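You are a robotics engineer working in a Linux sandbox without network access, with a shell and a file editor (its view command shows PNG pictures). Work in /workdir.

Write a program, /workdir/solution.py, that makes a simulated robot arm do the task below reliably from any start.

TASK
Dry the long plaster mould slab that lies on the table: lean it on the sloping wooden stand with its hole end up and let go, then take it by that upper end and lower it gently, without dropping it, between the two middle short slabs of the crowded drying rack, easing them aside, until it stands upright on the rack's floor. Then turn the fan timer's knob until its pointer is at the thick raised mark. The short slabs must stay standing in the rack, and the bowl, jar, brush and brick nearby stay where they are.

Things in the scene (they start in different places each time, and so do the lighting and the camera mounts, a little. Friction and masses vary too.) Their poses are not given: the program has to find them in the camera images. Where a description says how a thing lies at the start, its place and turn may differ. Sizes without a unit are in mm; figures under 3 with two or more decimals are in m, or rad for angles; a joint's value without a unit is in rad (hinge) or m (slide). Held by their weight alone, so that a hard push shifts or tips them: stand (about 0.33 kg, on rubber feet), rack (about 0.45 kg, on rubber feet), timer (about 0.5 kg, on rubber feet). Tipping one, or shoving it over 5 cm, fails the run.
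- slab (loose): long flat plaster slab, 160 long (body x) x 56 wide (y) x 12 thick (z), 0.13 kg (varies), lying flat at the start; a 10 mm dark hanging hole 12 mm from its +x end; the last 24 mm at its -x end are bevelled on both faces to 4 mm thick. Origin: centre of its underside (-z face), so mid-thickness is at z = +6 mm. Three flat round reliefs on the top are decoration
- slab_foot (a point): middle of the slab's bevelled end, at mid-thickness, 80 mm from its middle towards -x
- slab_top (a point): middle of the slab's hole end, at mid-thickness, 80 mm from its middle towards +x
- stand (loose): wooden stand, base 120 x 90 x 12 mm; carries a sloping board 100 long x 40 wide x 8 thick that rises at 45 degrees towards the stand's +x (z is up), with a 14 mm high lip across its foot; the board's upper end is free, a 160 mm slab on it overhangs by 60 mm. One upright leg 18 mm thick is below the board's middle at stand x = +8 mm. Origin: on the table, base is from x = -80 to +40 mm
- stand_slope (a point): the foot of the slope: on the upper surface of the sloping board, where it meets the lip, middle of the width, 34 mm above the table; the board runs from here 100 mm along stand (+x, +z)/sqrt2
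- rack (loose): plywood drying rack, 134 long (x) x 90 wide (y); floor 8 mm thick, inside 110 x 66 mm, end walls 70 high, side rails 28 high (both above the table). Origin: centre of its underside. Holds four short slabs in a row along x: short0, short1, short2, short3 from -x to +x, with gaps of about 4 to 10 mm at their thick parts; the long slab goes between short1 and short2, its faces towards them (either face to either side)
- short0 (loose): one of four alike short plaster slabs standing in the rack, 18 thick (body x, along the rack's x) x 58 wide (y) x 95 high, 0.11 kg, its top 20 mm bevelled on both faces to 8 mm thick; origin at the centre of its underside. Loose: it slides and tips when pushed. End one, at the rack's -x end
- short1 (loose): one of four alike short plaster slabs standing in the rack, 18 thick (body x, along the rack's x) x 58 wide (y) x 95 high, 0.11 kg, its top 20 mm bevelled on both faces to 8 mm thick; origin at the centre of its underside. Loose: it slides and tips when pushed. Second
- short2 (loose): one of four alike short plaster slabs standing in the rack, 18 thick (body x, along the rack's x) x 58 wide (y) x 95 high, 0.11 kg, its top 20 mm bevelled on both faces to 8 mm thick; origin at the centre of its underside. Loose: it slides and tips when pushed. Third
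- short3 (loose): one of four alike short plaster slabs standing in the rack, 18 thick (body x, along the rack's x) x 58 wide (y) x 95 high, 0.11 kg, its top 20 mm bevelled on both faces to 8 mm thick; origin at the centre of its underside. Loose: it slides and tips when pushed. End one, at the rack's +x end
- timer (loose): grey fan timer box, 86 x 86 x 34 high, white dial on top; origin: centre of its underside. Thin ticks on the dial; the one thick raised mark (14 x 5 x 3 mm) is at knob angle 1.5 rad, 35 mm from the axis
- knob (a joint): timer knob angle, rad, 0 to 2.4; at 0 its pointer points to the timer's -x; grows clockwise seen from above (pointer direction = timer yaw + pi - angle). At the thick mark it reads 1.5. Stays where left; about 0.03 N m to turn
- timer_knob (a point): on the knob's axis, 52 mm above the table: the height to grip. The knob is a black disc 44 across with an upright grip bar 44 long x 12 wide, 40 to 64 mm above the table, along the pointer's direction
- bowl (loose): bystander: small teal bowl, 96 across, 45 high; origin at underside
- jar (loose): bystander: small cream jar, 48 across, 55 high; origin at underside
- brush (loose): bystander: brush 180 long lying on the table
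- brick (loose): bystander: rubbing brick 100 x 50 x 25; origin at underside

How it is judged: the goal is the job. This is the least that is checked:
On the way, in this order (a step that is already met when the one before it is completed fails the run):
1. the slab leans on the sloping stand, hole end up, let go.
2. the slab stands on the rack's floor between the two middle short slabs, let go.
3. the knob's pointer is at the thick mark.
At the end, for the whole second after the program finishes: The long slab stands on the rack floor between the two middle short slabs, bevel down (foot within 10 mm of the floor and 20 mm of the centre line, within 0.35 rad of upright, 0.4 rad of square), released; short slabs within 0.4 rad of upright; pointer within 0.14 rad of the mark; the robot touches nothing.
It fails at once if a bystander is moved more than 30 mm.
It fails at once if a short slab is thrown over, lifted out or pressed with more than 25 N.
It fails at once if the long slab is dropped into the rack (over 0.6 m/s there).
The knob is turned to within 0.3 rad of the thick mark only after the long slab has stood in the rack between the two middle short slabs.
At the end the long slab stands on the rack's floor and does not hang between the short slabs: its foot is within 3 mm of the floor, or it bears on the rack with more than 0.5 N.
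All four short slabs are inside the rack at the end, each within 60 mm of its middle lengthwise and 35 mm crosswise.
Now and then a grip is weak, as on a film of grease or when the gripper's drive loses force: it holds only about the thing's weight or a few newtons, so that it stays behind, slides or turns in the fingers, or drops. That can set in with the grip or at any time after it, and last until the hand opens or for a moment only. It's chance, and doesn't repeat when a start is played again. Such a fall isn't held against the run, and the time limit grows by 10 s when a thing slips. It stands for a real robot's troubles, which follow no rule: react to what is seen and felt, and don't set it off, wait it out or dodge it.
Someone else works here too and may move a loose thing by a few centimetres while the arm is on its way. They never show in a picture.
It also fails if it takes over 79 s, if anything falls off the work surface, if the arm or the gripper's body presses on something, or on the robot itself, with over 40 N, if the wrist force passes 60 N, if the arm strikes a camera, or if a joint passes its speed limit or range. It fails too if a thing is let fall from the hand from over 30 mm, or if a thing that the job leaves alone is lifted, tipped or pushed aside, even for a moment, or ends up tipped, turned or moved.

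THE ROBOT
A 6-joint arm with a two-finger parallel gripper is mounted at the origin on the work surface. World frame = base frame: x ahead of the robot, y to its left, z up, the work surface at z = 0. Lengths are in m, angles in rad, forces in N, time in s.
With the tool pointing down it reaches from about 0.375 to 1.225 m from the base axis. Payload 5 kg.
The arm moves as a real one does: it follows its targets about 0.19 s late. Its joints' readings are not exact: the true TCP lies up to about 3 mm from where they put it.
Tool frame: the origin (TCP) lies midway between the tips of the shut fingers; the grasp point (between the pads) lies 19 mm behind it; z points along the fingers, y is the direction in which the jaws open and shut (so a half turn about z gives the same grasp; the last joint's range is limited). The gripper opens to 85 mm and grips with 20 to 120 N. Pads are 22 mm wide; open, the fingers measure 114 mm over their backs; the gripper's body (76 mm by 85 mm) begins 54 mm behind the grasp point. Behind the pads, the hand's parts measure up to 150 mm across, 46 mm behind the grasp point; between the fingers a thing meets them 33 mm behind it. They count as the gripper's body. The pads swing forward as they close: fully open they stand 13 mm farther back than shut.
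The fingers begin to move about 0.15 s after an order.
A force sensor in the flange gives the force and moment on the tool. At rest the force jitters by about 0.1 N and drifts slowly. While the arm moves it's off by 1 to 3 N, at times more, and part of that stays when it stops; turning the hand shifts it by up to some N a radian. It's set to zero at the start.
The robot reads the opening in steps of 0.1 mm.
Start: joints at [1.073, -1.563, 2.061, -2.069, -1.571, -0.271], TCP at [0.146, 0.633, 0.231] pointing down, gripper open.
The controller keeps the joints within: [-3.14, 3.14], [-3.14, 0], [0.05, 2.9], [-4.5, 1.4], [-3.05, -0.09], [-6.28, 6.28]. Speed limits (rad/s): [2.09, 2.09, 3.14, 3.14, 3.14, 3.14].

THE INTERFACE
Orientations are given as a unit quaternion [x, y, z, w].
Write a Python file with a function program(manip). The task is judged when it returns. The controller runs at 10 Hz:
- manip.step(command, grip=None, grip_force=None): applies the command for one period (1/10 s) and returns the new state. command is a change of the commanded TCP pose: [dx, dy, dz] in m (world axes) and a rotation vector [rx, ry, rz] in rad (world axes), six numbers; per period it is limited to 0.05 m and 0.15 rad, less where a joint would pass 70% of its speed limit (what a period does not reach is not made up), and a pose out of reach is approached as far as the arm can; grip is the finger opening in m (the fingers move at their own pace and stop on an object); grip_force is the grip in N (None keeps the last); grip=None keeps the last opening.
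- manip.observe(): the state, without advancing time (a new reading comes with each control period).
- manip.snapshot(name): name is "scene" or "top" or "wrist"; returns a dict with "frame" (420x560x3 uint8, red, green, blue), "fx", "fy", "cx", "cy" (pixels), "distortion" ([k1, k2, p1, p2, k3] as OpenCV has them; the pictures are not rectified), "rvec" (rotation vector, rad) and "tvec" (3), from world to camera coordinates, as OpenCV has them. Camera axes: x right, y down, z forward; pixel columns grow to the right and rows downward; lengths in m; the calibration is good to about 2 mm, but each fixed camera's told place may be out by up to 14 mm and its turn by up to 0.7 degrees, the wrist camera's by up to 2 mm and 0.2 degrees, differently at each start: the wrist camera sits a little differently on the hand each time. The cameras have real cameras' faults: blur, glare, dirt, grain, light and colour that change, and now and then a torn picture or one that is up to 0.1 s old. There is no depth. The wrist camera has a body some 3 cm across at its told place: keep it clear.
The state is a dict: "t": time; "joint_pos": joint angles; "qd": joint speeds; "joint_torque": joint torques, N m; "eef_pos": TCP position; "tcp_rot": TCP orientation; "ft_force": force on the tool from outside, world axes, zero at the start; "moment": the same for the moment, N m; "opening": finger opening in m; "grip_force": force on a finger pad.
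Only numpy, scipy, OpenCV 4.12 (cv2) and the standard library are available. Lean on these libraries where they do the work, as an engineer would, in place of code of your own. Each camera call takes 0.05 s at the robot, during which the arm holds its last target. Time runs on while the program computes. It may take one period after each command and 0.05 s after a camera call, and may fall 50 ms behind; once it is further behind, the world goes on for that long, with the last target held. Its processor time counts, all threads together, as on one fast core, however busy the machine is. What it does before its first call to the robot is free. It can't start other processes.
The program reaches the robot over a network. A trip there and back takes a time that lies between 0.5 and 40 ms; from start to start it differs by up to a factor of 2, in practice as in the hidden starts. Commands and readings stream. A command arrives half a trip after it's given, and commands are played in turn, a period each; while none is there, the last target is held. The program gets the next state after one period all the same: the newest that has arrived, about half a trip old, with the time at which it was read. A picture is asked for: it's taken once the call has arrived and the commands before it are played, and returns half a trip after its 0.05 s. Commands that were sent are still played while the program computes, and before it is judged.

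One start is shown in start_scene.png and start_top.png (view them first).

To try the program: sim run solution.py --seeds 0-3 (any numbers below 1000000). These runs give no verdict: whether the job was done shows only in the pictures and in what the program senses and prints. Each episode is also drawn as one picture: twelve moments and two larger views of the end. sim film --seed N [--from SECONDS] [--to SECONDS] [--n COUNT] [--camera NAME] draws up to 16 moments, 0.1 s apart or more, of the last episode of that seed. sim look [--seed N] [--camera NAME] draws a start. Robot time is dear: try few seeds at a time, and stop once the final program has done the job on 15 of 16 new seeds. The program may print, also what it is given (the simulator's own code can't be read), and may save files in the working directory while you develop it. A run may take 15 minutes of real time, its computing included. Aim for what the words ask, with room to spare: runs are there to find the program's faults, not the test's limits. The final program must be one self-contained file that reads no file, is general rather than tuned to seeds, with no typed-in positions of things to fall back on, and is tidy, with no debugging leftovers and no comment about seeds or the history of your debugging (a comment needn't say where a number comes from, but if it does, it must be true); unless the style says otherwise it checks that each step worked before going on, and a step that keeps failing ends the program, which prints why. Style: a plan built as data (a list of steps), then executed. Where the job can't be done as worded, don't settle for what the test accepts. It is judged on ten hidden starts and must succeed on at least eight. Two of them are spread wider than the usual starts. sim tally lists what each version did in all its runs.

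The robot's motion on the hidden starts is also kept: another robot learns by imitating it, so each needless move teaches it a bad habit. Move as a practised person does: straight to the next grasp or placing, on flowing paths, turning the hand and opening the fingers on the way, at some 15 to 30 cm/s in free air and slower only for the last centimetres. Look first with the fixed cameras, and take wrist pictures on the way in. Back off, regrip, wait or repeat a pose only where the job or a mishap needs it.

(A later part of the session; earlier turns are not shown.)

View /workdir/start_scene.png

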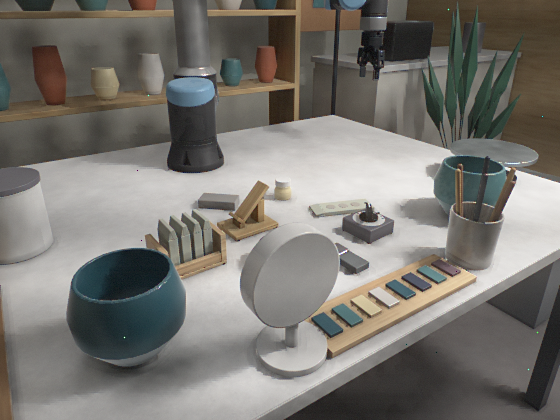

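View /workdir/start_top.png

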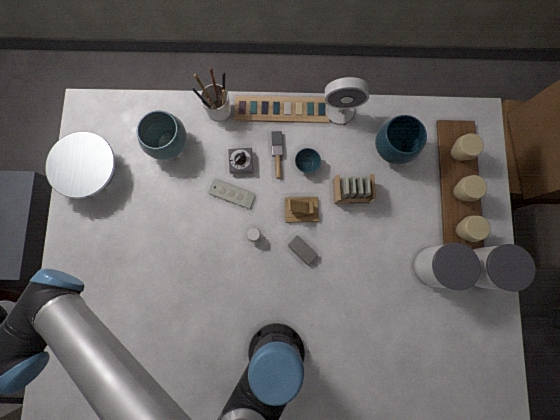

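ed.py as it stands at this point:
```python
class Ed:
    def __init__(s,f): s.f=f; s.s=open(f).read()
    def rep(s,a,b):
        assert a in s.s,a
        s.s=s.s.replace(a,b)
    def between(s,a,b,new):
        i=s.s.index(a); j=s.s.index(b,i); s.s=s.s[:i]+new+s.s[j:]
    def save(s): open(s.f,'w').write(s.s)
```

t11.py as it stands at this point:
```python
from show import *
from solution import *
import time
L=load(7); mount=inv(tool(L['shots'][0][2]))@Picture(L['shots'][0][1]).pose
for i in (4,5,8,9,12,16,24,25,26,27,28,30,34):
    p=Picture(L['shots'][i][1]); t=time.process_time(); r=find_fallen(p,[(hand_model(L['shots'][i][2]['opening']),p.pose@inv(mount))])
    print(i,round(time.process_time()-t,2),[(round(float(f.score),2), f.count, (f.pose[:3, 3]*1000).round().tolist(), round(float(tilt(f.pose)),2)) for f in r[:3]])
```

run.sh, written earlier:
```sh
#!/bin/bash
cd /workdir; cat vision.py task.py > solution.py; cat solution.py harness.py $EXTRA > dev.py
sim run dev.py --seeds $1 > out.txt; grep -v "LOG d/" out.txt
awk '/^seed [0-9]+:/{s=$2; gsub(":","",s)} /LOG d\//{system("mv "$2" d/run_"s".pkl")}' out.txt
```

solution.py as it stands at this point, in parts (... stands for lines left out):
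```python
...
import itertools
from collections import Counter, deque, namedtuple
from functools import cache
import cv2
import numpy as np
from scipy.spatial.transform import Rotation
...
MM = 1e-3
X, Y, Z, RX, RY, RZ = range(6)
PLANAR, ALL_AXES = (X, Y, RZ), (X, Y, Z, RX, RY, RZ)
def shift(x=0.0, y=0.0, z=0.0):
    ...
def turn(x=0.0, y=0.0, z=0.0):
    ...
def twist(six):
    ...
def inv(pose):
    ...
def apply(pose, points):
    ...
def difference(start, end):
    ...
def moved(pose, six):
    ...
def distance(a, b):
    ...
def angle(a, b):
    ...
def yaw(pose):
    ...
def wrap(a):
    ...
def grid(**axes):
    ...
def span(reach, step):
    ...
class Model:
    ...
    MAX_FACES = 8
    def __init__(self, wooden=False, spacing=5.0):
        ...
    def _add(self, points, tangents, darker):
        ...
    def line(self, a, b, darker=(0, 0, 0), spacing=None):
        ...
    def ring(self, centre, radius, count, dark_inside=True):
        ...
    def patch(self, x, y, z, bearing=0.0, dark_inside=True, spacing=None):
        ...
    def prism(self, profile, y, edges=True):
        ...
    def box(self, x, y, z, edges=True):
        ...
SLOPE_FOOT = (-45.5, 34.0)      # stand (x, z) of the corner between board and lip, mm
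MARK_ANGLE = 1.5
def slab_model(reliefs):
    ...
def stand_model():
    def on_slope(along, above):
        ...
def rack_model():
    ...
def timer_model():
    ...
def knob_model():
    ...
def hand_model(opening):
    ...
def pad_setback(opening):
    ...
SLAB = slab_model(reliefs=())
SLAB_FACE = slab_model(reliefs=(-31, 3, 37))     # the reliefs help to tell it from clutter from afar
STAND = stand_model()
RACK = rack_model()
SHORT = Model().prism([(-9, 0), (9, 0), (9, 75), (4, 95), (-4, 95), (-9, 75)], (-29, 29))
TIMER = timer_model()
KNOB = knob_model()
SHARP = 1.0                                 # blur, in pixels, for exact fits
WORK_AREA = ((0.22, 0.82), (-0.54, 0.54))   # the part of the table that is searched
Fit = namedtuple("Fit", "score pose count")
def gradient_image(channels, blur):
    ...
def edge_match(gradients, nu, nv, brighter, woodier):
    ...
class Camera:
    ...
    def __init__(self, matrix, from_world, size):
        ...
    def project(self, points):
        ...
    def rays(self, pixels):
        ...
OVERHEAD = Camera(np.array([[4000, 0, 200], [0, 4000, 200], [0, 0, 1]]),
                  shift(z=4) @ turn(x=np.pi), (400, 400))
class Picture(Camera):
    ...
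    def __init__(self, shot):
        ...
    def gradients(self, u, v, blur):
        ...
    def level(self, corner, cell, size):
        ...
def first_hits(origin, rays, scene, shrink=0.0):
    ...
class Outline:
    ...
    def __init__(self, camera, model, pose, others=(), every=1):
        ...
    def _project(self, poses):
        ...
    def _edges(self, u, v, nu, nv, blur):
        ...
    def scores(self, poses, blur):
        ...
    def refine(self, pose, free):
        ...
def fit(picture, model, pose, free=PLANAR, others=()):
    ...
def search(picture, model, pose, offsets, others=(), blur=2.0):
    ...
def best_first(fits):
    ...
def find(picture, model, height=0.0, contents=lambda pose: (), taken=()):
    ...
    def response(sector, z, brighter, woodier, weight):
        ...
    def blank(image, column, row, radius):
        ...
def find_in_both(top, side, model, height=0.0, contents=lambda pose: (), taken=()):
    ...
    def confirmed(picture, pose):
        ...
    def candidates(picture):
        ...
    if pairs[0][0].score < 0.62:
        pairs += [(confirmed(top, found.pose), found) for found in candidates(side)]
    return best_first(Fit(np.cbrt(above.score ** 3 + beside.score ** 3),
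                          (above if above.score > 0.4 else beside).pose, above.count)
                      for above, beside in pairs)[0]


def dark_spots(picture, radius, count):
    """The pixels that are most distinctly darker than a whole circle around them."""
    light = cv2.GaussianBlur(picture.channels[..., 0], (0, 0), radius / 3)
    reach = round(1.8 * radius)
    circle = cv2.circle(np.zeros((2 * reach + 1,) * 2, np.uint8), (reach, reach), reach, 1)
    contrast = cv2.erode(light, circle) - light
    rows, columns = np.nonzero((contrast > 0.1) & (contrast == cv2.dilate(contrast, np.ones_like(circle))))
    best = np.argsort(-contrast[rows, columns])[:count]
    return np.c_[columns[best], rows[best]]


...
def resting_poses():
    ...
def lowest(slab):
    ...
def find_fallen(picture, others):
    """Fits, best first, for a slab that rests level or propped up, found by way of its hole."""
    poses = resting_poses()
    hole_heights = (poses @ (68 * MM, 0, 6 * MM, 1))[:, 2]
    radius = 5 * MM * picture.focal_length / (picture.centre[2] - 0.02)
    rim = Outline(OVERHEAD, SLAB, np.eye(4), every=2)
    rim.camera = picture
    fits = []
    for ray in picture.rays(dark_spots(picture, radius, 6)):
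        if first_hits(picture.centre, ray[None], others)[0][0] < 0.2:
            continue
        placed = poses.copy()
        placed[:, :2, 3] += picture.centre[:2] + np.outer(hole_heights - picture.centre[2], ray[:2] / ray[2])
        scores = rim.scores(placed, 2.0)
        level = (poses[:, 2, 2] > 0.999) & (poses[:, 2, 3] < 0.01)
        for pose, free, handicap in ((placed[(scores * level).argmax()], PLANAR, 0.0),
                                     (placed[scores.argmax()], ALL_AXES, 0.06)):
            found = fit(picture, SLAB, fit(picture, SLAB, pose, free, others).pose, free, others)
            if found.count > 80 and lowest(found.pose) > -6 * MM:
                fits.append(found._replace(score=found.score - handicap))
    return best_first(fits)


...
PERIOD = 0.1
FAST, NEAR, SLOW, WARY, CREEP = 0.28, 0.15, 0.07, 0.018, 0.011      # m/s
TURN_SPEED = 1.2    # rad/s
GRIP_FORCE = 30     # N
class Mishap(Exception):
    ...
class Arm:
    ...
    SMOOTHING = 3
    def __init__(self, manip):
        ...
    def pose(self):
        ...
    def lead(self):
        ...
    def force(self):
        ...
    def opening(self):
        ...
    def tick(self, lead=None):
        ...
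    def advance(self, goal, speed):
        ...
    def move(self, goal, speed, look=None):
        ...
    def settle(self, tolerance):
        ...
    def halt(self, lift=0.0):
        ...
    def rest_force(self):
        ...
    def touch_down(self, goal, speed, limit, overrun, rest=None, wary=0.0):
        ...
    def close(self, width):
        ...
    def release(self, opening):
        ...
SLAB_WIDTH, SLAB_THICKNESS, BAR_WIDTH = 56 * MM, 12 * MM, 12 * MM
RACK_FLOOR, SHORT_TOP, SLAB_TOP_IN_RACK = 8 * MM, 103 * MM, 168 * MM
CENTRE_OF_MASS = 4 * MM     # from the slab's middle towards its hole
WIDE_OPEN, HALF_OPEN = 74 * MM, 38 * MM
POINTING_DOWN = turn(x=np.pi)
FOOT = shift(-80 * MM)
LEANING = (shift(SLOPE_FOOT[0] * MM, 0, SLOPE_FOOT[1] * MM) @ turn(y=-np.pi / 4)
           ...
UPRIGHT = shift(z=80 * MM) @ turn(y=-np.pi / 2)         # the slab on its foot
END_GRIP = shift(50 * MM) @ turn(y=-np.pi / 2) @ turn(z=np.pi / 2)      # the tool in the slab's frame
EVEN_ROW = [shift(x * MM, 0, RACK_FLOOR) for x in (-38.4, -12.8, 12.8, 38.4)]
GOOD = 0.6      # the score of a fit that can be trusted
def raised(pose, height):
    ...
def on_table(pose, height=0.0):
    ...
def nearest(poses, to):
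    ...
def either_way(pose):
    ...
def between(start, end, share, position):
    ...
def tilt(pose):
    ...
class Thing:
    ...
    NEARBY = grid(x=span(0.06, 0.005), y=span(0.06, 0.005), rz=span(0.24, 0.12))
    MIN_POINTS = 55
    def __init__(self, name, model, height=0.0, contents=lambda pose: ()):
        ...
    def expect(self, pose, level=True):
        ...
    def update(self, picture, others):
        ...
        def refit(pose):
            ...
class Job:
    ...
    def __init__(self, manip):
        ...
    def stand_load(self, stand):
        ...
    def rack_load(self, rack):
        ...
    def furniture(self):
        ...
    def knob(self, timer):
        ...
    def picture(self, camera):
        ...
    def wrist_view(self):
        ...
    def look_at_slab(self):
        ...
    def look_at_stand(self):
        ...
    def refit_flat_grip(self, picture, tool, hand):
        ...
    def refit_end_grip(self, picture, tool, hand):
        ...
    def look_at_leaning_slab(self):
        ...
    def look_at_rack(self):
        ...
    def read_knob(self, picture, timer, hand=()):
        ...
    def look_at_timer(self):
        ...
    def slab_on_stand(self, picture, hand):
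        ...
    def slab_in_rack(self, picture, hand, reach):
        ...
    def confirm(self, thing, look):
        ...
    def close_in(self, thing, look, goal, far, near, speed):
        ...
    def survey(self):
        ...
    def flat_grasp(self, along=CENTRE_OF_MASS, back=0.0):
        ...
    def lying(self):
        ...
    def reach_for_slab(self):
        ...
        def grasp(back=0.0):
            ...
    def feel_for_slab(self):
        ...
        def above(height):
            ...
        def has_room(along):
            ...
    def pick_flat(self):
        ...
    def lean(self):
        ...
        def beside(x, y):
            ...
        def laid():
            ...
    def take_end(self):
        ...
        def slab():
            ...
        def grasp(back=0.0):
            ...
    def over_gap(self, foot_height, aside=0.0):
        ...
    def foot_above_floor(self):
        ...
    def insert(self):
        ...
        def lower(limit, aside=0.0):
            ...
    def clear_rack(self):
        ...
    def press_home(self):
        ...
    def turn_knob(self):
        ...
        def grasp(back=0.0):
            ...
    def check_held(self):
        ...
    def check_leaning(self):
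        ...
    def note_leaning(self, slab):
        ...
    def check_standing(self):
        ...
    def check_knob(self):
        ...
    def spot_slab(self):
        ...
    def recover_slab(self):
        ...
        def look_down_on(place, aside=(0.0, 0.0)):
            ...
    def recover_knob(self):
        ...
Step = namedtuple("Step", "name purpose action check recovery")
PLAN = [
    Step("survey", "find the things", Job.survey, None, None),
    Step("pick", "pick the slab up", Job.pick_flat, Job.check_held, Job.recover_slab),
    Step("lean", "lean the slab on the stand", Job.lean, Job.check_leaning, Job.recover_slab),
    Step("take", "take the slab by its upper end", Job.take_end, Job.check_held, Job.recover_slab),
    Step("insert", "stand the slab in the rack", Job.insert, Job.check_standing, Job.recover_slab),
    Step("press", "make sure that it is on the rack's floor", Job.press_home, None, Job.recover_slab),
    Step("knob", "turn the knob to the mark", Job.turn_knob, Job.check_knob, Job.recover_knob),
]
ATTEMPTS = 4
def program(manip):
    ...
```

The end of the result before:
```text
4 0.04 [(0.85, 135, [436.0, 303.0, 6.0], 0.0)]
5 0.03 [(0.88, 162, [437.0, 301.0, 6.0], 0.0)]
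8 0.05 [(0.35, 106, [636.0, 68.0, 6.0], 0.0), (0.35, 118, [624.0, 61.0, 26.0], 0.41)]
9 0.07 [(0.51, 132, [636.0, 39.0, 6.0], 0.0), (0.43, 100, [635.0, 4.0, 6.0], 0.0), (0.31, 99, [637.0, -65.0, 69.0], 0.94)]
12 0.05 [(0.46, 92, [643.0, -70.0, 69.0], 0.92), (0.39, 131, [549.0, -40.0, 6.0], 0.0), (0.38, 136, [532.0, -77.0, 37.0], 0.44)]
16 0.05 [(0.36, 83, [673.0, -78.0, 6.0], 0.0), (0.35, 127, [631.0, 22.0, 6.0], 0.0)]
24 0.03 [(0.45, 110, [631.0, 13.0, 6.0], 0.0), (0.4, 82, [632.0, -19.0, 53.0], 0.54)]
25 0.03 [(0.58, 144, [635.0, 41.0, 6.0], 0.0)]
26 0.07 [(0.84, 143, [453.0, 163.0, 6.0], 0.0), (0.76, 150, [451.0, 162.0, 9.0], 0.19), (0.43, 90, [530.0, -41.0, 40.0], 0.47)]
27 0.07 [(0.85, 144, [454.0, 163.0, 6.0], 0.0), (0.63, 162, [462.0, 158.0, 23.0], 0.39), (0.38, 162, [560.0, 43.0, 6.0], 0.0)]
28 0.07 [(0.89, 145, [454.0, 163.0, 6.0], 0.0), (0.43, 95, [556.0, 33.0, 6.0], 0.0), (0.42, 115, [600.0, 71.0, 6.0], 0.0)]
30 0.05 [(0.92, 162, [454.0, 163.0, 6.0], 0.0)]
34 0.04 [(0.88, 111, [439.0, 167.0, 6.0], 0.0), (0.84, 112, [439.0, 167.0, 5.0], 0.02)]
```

```bash
cd /workdir && python3 - <<'E'
from ed import *
e=Ed('vision.py')
e.rep('''    for ray in picture.rays(dark_spots(picture, radius, 6)):
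        if first_hits(picture.centre, ray[None], others)[0][0] < 0.2:
            continue
''','''    for ray in rays[beyond_hand][:8]:
''')
e.rep('''    rim.camera = picture
''','''    rim.camera = picture
    rays = picture.rays(dark_spots(picture, radius))
    beyond_hand = first_hits(picture.centre, rays, others)[0] > 0.17
''')
e.rep("def dark_spots(picture, radius, count):","def dark_spots(picture, radius):"); e.rep("[rows, columns])[:count]","[rows, columns])")
e.rep("The pixels that are most distinctly darker than a whole circle around them.","The pixels that are darker than a whole circle around them, the most distinct first.")
e.save()
E
cat vision.py task.py > solution.py; python3 t11.py | grep ^25
for c in "8 lean 17" "9 insert 3" "10 insert 10" "11 insert 24"; do set -- $c; echo "[('$2',$3)]" > inject.txt; EXTRA=inject.py ./run.sh $1 | grep -v -e flat -e slide; done
```

```text
25 0.03 [(0.58, 144, [635.0, 41.0, 6.0], 0.0)]
seed 8: ran (48.38 s, 1.01 s of it while the program computed)
  peaks (forces smoothed over 0.04 s; joint_speed as a share of its limit): {'wrist_N': 28.56, 'joint_speed': 0.45}; upsets: ['slab was moved 16 mm at 2.3 s']
  printed:
    0.0 s: done: find the things
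    4.9 s: done: pick the slab up
    7.3 s: could not lean the slab on the stand: the fingers lost their hold
    spot leaning 0.11528244 126
    spot lying [(np.float32(0.62), 94, array([ 0.459, -0.018,  0.052]), np.float64(0.59)), (np.float32(0.43), 119, array([0.643, 0.025, 0.045]), np.float64(0.62))]
    spot leaning 0.22325201 129
    spot lying [(np.float32(0.89), 148, array([ 0.446, -0.025,  0.006]), np.float64(0.0)), (np.float32(0.51), 102, array([ 0.671, -0.025,  0.042]), np.float64(0.46))]
    17.5 s: could not pick the slab up: there is no room for the fingers beside the slab
    spot leaning 0.16870323 123
    spot lying [(np.float32(0.37), 89, array([0.509, 0.004, 0.064]), np.float64(0.9)), (np.float32(0.37), 105, array([ 0.425, -0.007,  0.056]), np.float64(0.67))]
    spot leaning 0.274839 162
    spot lying [(np.float32(0.9), 98, array([0.426, 0.021, 0.006]), np.float64(0.0)), (np.float32(0.51), 98, array([0.419, 0.052, 0.058]), np.float64(0.66))]
    26.0 s: done: pick the slab up
    29.6 s: done: lean the slab on the stand
    33.9 s: done: take the slab by its upper end
    foot -0.0002652422959522893
    40.3 s: done: stand the slab in the rack
    40.3 s: done: make sure that it is on the rack's floor
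    47.1 s: done: turn the knob to the mark
seed 8 drawn, picture: /workdir/pics/film_30_8.png
1 run
seed 9: ran (23.26 s, 0.73 s of it while the program computed)
  peaks (forces smoothed over 0.04 s; joint_speed as a share of its limit): {'wrist_N': 11.14, 'joint_speed': 0.44}; upsets: ['slab was moved 22 mm at 2.5 s']
  printed:
    0.0 s: done: find the things
    5.0 s: done: pick the slab up
    9.1 s: done: lean the slab on the stand
    13.3 s: done: take the slab by its upper end
    14.1 s: could not stand the slab in the rack: the fingers lost their hold
    spot leaning 0.29871702 65
    spot lying [(np.float32(0.88), 139, array([ 0.47 , -0.07 ,  0.006]), np.float64(0.0)), (np.float32(0.85), 139, array([ 0.469, -0.074,  0.02 ]), np.float64(0.08))]
    16.6 s: could not pick the slab up: there is no room for the fingers beside the slab
    spot leaning 0.24832544 154
    spot lying [(np.float32(0.83), 136, array([ 0.471, -0.074,  0.006]), np.float64(0.0)), (np.float32(0.82), 162, array([ 0.472, -0.074,  0.014]), np.float64(0.17))]
    18.4 s: could not pick the slab up: there is no room for the fingers beside the slab
    spot leaning 0.19631691 154
    spot lying [(np.float32(0.83), 136, array([ 0.471, -0.074,  0.006]), np.float64(0.0)), (np.float32(0.83), 162, array([ 0.472, -0.074,  0.014]), np.float64(0.17))]
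    20.1 s: could not pick the slab up: there is no room for the fingers beside the slab
    spot leaning 0.20876676 154
    spot lying [(np.float32(0.83), 136, array([ 0.471, -0.074,  0.006]), np.float64(0.0)), (np.float32(0.82), 162, array([ 0.472, -0.074,  0.014]), np.float64(0.17))]
    21.9 s: could not pick the slab up: there is no room for the fingers beside the slab
    Giving up after 4 attempts to pick the slab up.
seed 9 drawn, picture: /workdir/pics/film_31_9.png
1 run
seed 10: ran (45.7 s, 0.77 s of it while the program computed)
  peaks (forces smoothed over 0.04 s; joint_speed as a share of its limit): {'wrist_N': 25.79, 'joint_speed': 0.46}
  printed:
    0.0 s: done: find the things
    5.5 s: done: pick the slab up
    9.2 s: done: lean the slab on the stand
    13.5 s: done: take the slab by its upper end
    15.0 s: could not stand the slab in the rack: the fingers lost their hold
    spot leaning 0.2677143 59
    spot lying [(np.float32(0.82), 110, array([ 0.437, -0.463,  0.006]), np.float64(0.0)), (np.float32(0.5), 137, array([ 0.526, -0.206,  0.063]), np.float64(0.94))]
    23.3 s: done: pick the slab up
    27.8 s: done: lean the slab on the stand
    32.1 s: done: take the slab by its upper end
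    foot -0.0015167850347511669
    38.1 s: done: stand the slab in the rack
    38.1 s: done: make sure that it is on the rack's floor
    44.4 s: done: turn the knob to the mark
seed 10 drawn, picture: /workdir/pics/film_32_10.png
1 run
seed 11: ran (28.97 s, 0.9 s of it while the program computed)
  peaks (forces smoothed over 0.04 s; joint_speed as a share of its limit): {'wrist_N': 46.2, 'joint_speed': 0.4}
  printed:
    0.0 s: done: find the things
    5.5 s: done: pick the slab up
    10.3 s: done: lean the slab on the stand
    14.6 s: done: take the slab by its upper end
    17.7 s: could not stand the slab in the rack: the fingers lost their hold
    spot leaning 0.16219515 35
    spot lying [(np.float32(0.59), 105, array([0.739, 0.011, 0.006]), np.float64(0.0)), (np.float32(0.56), 83, array([ 0.717, -0.03 ,  0.069]), np.float64(0.86))]
    spot standing 0.7480943 110
    21.1 s: done: make sure that it is on the rack's floor
    27.6 s: done: turn the knob to the mark
seed 11 drawn, picture: /workdir/pics/film_33_11.png
1 run
```

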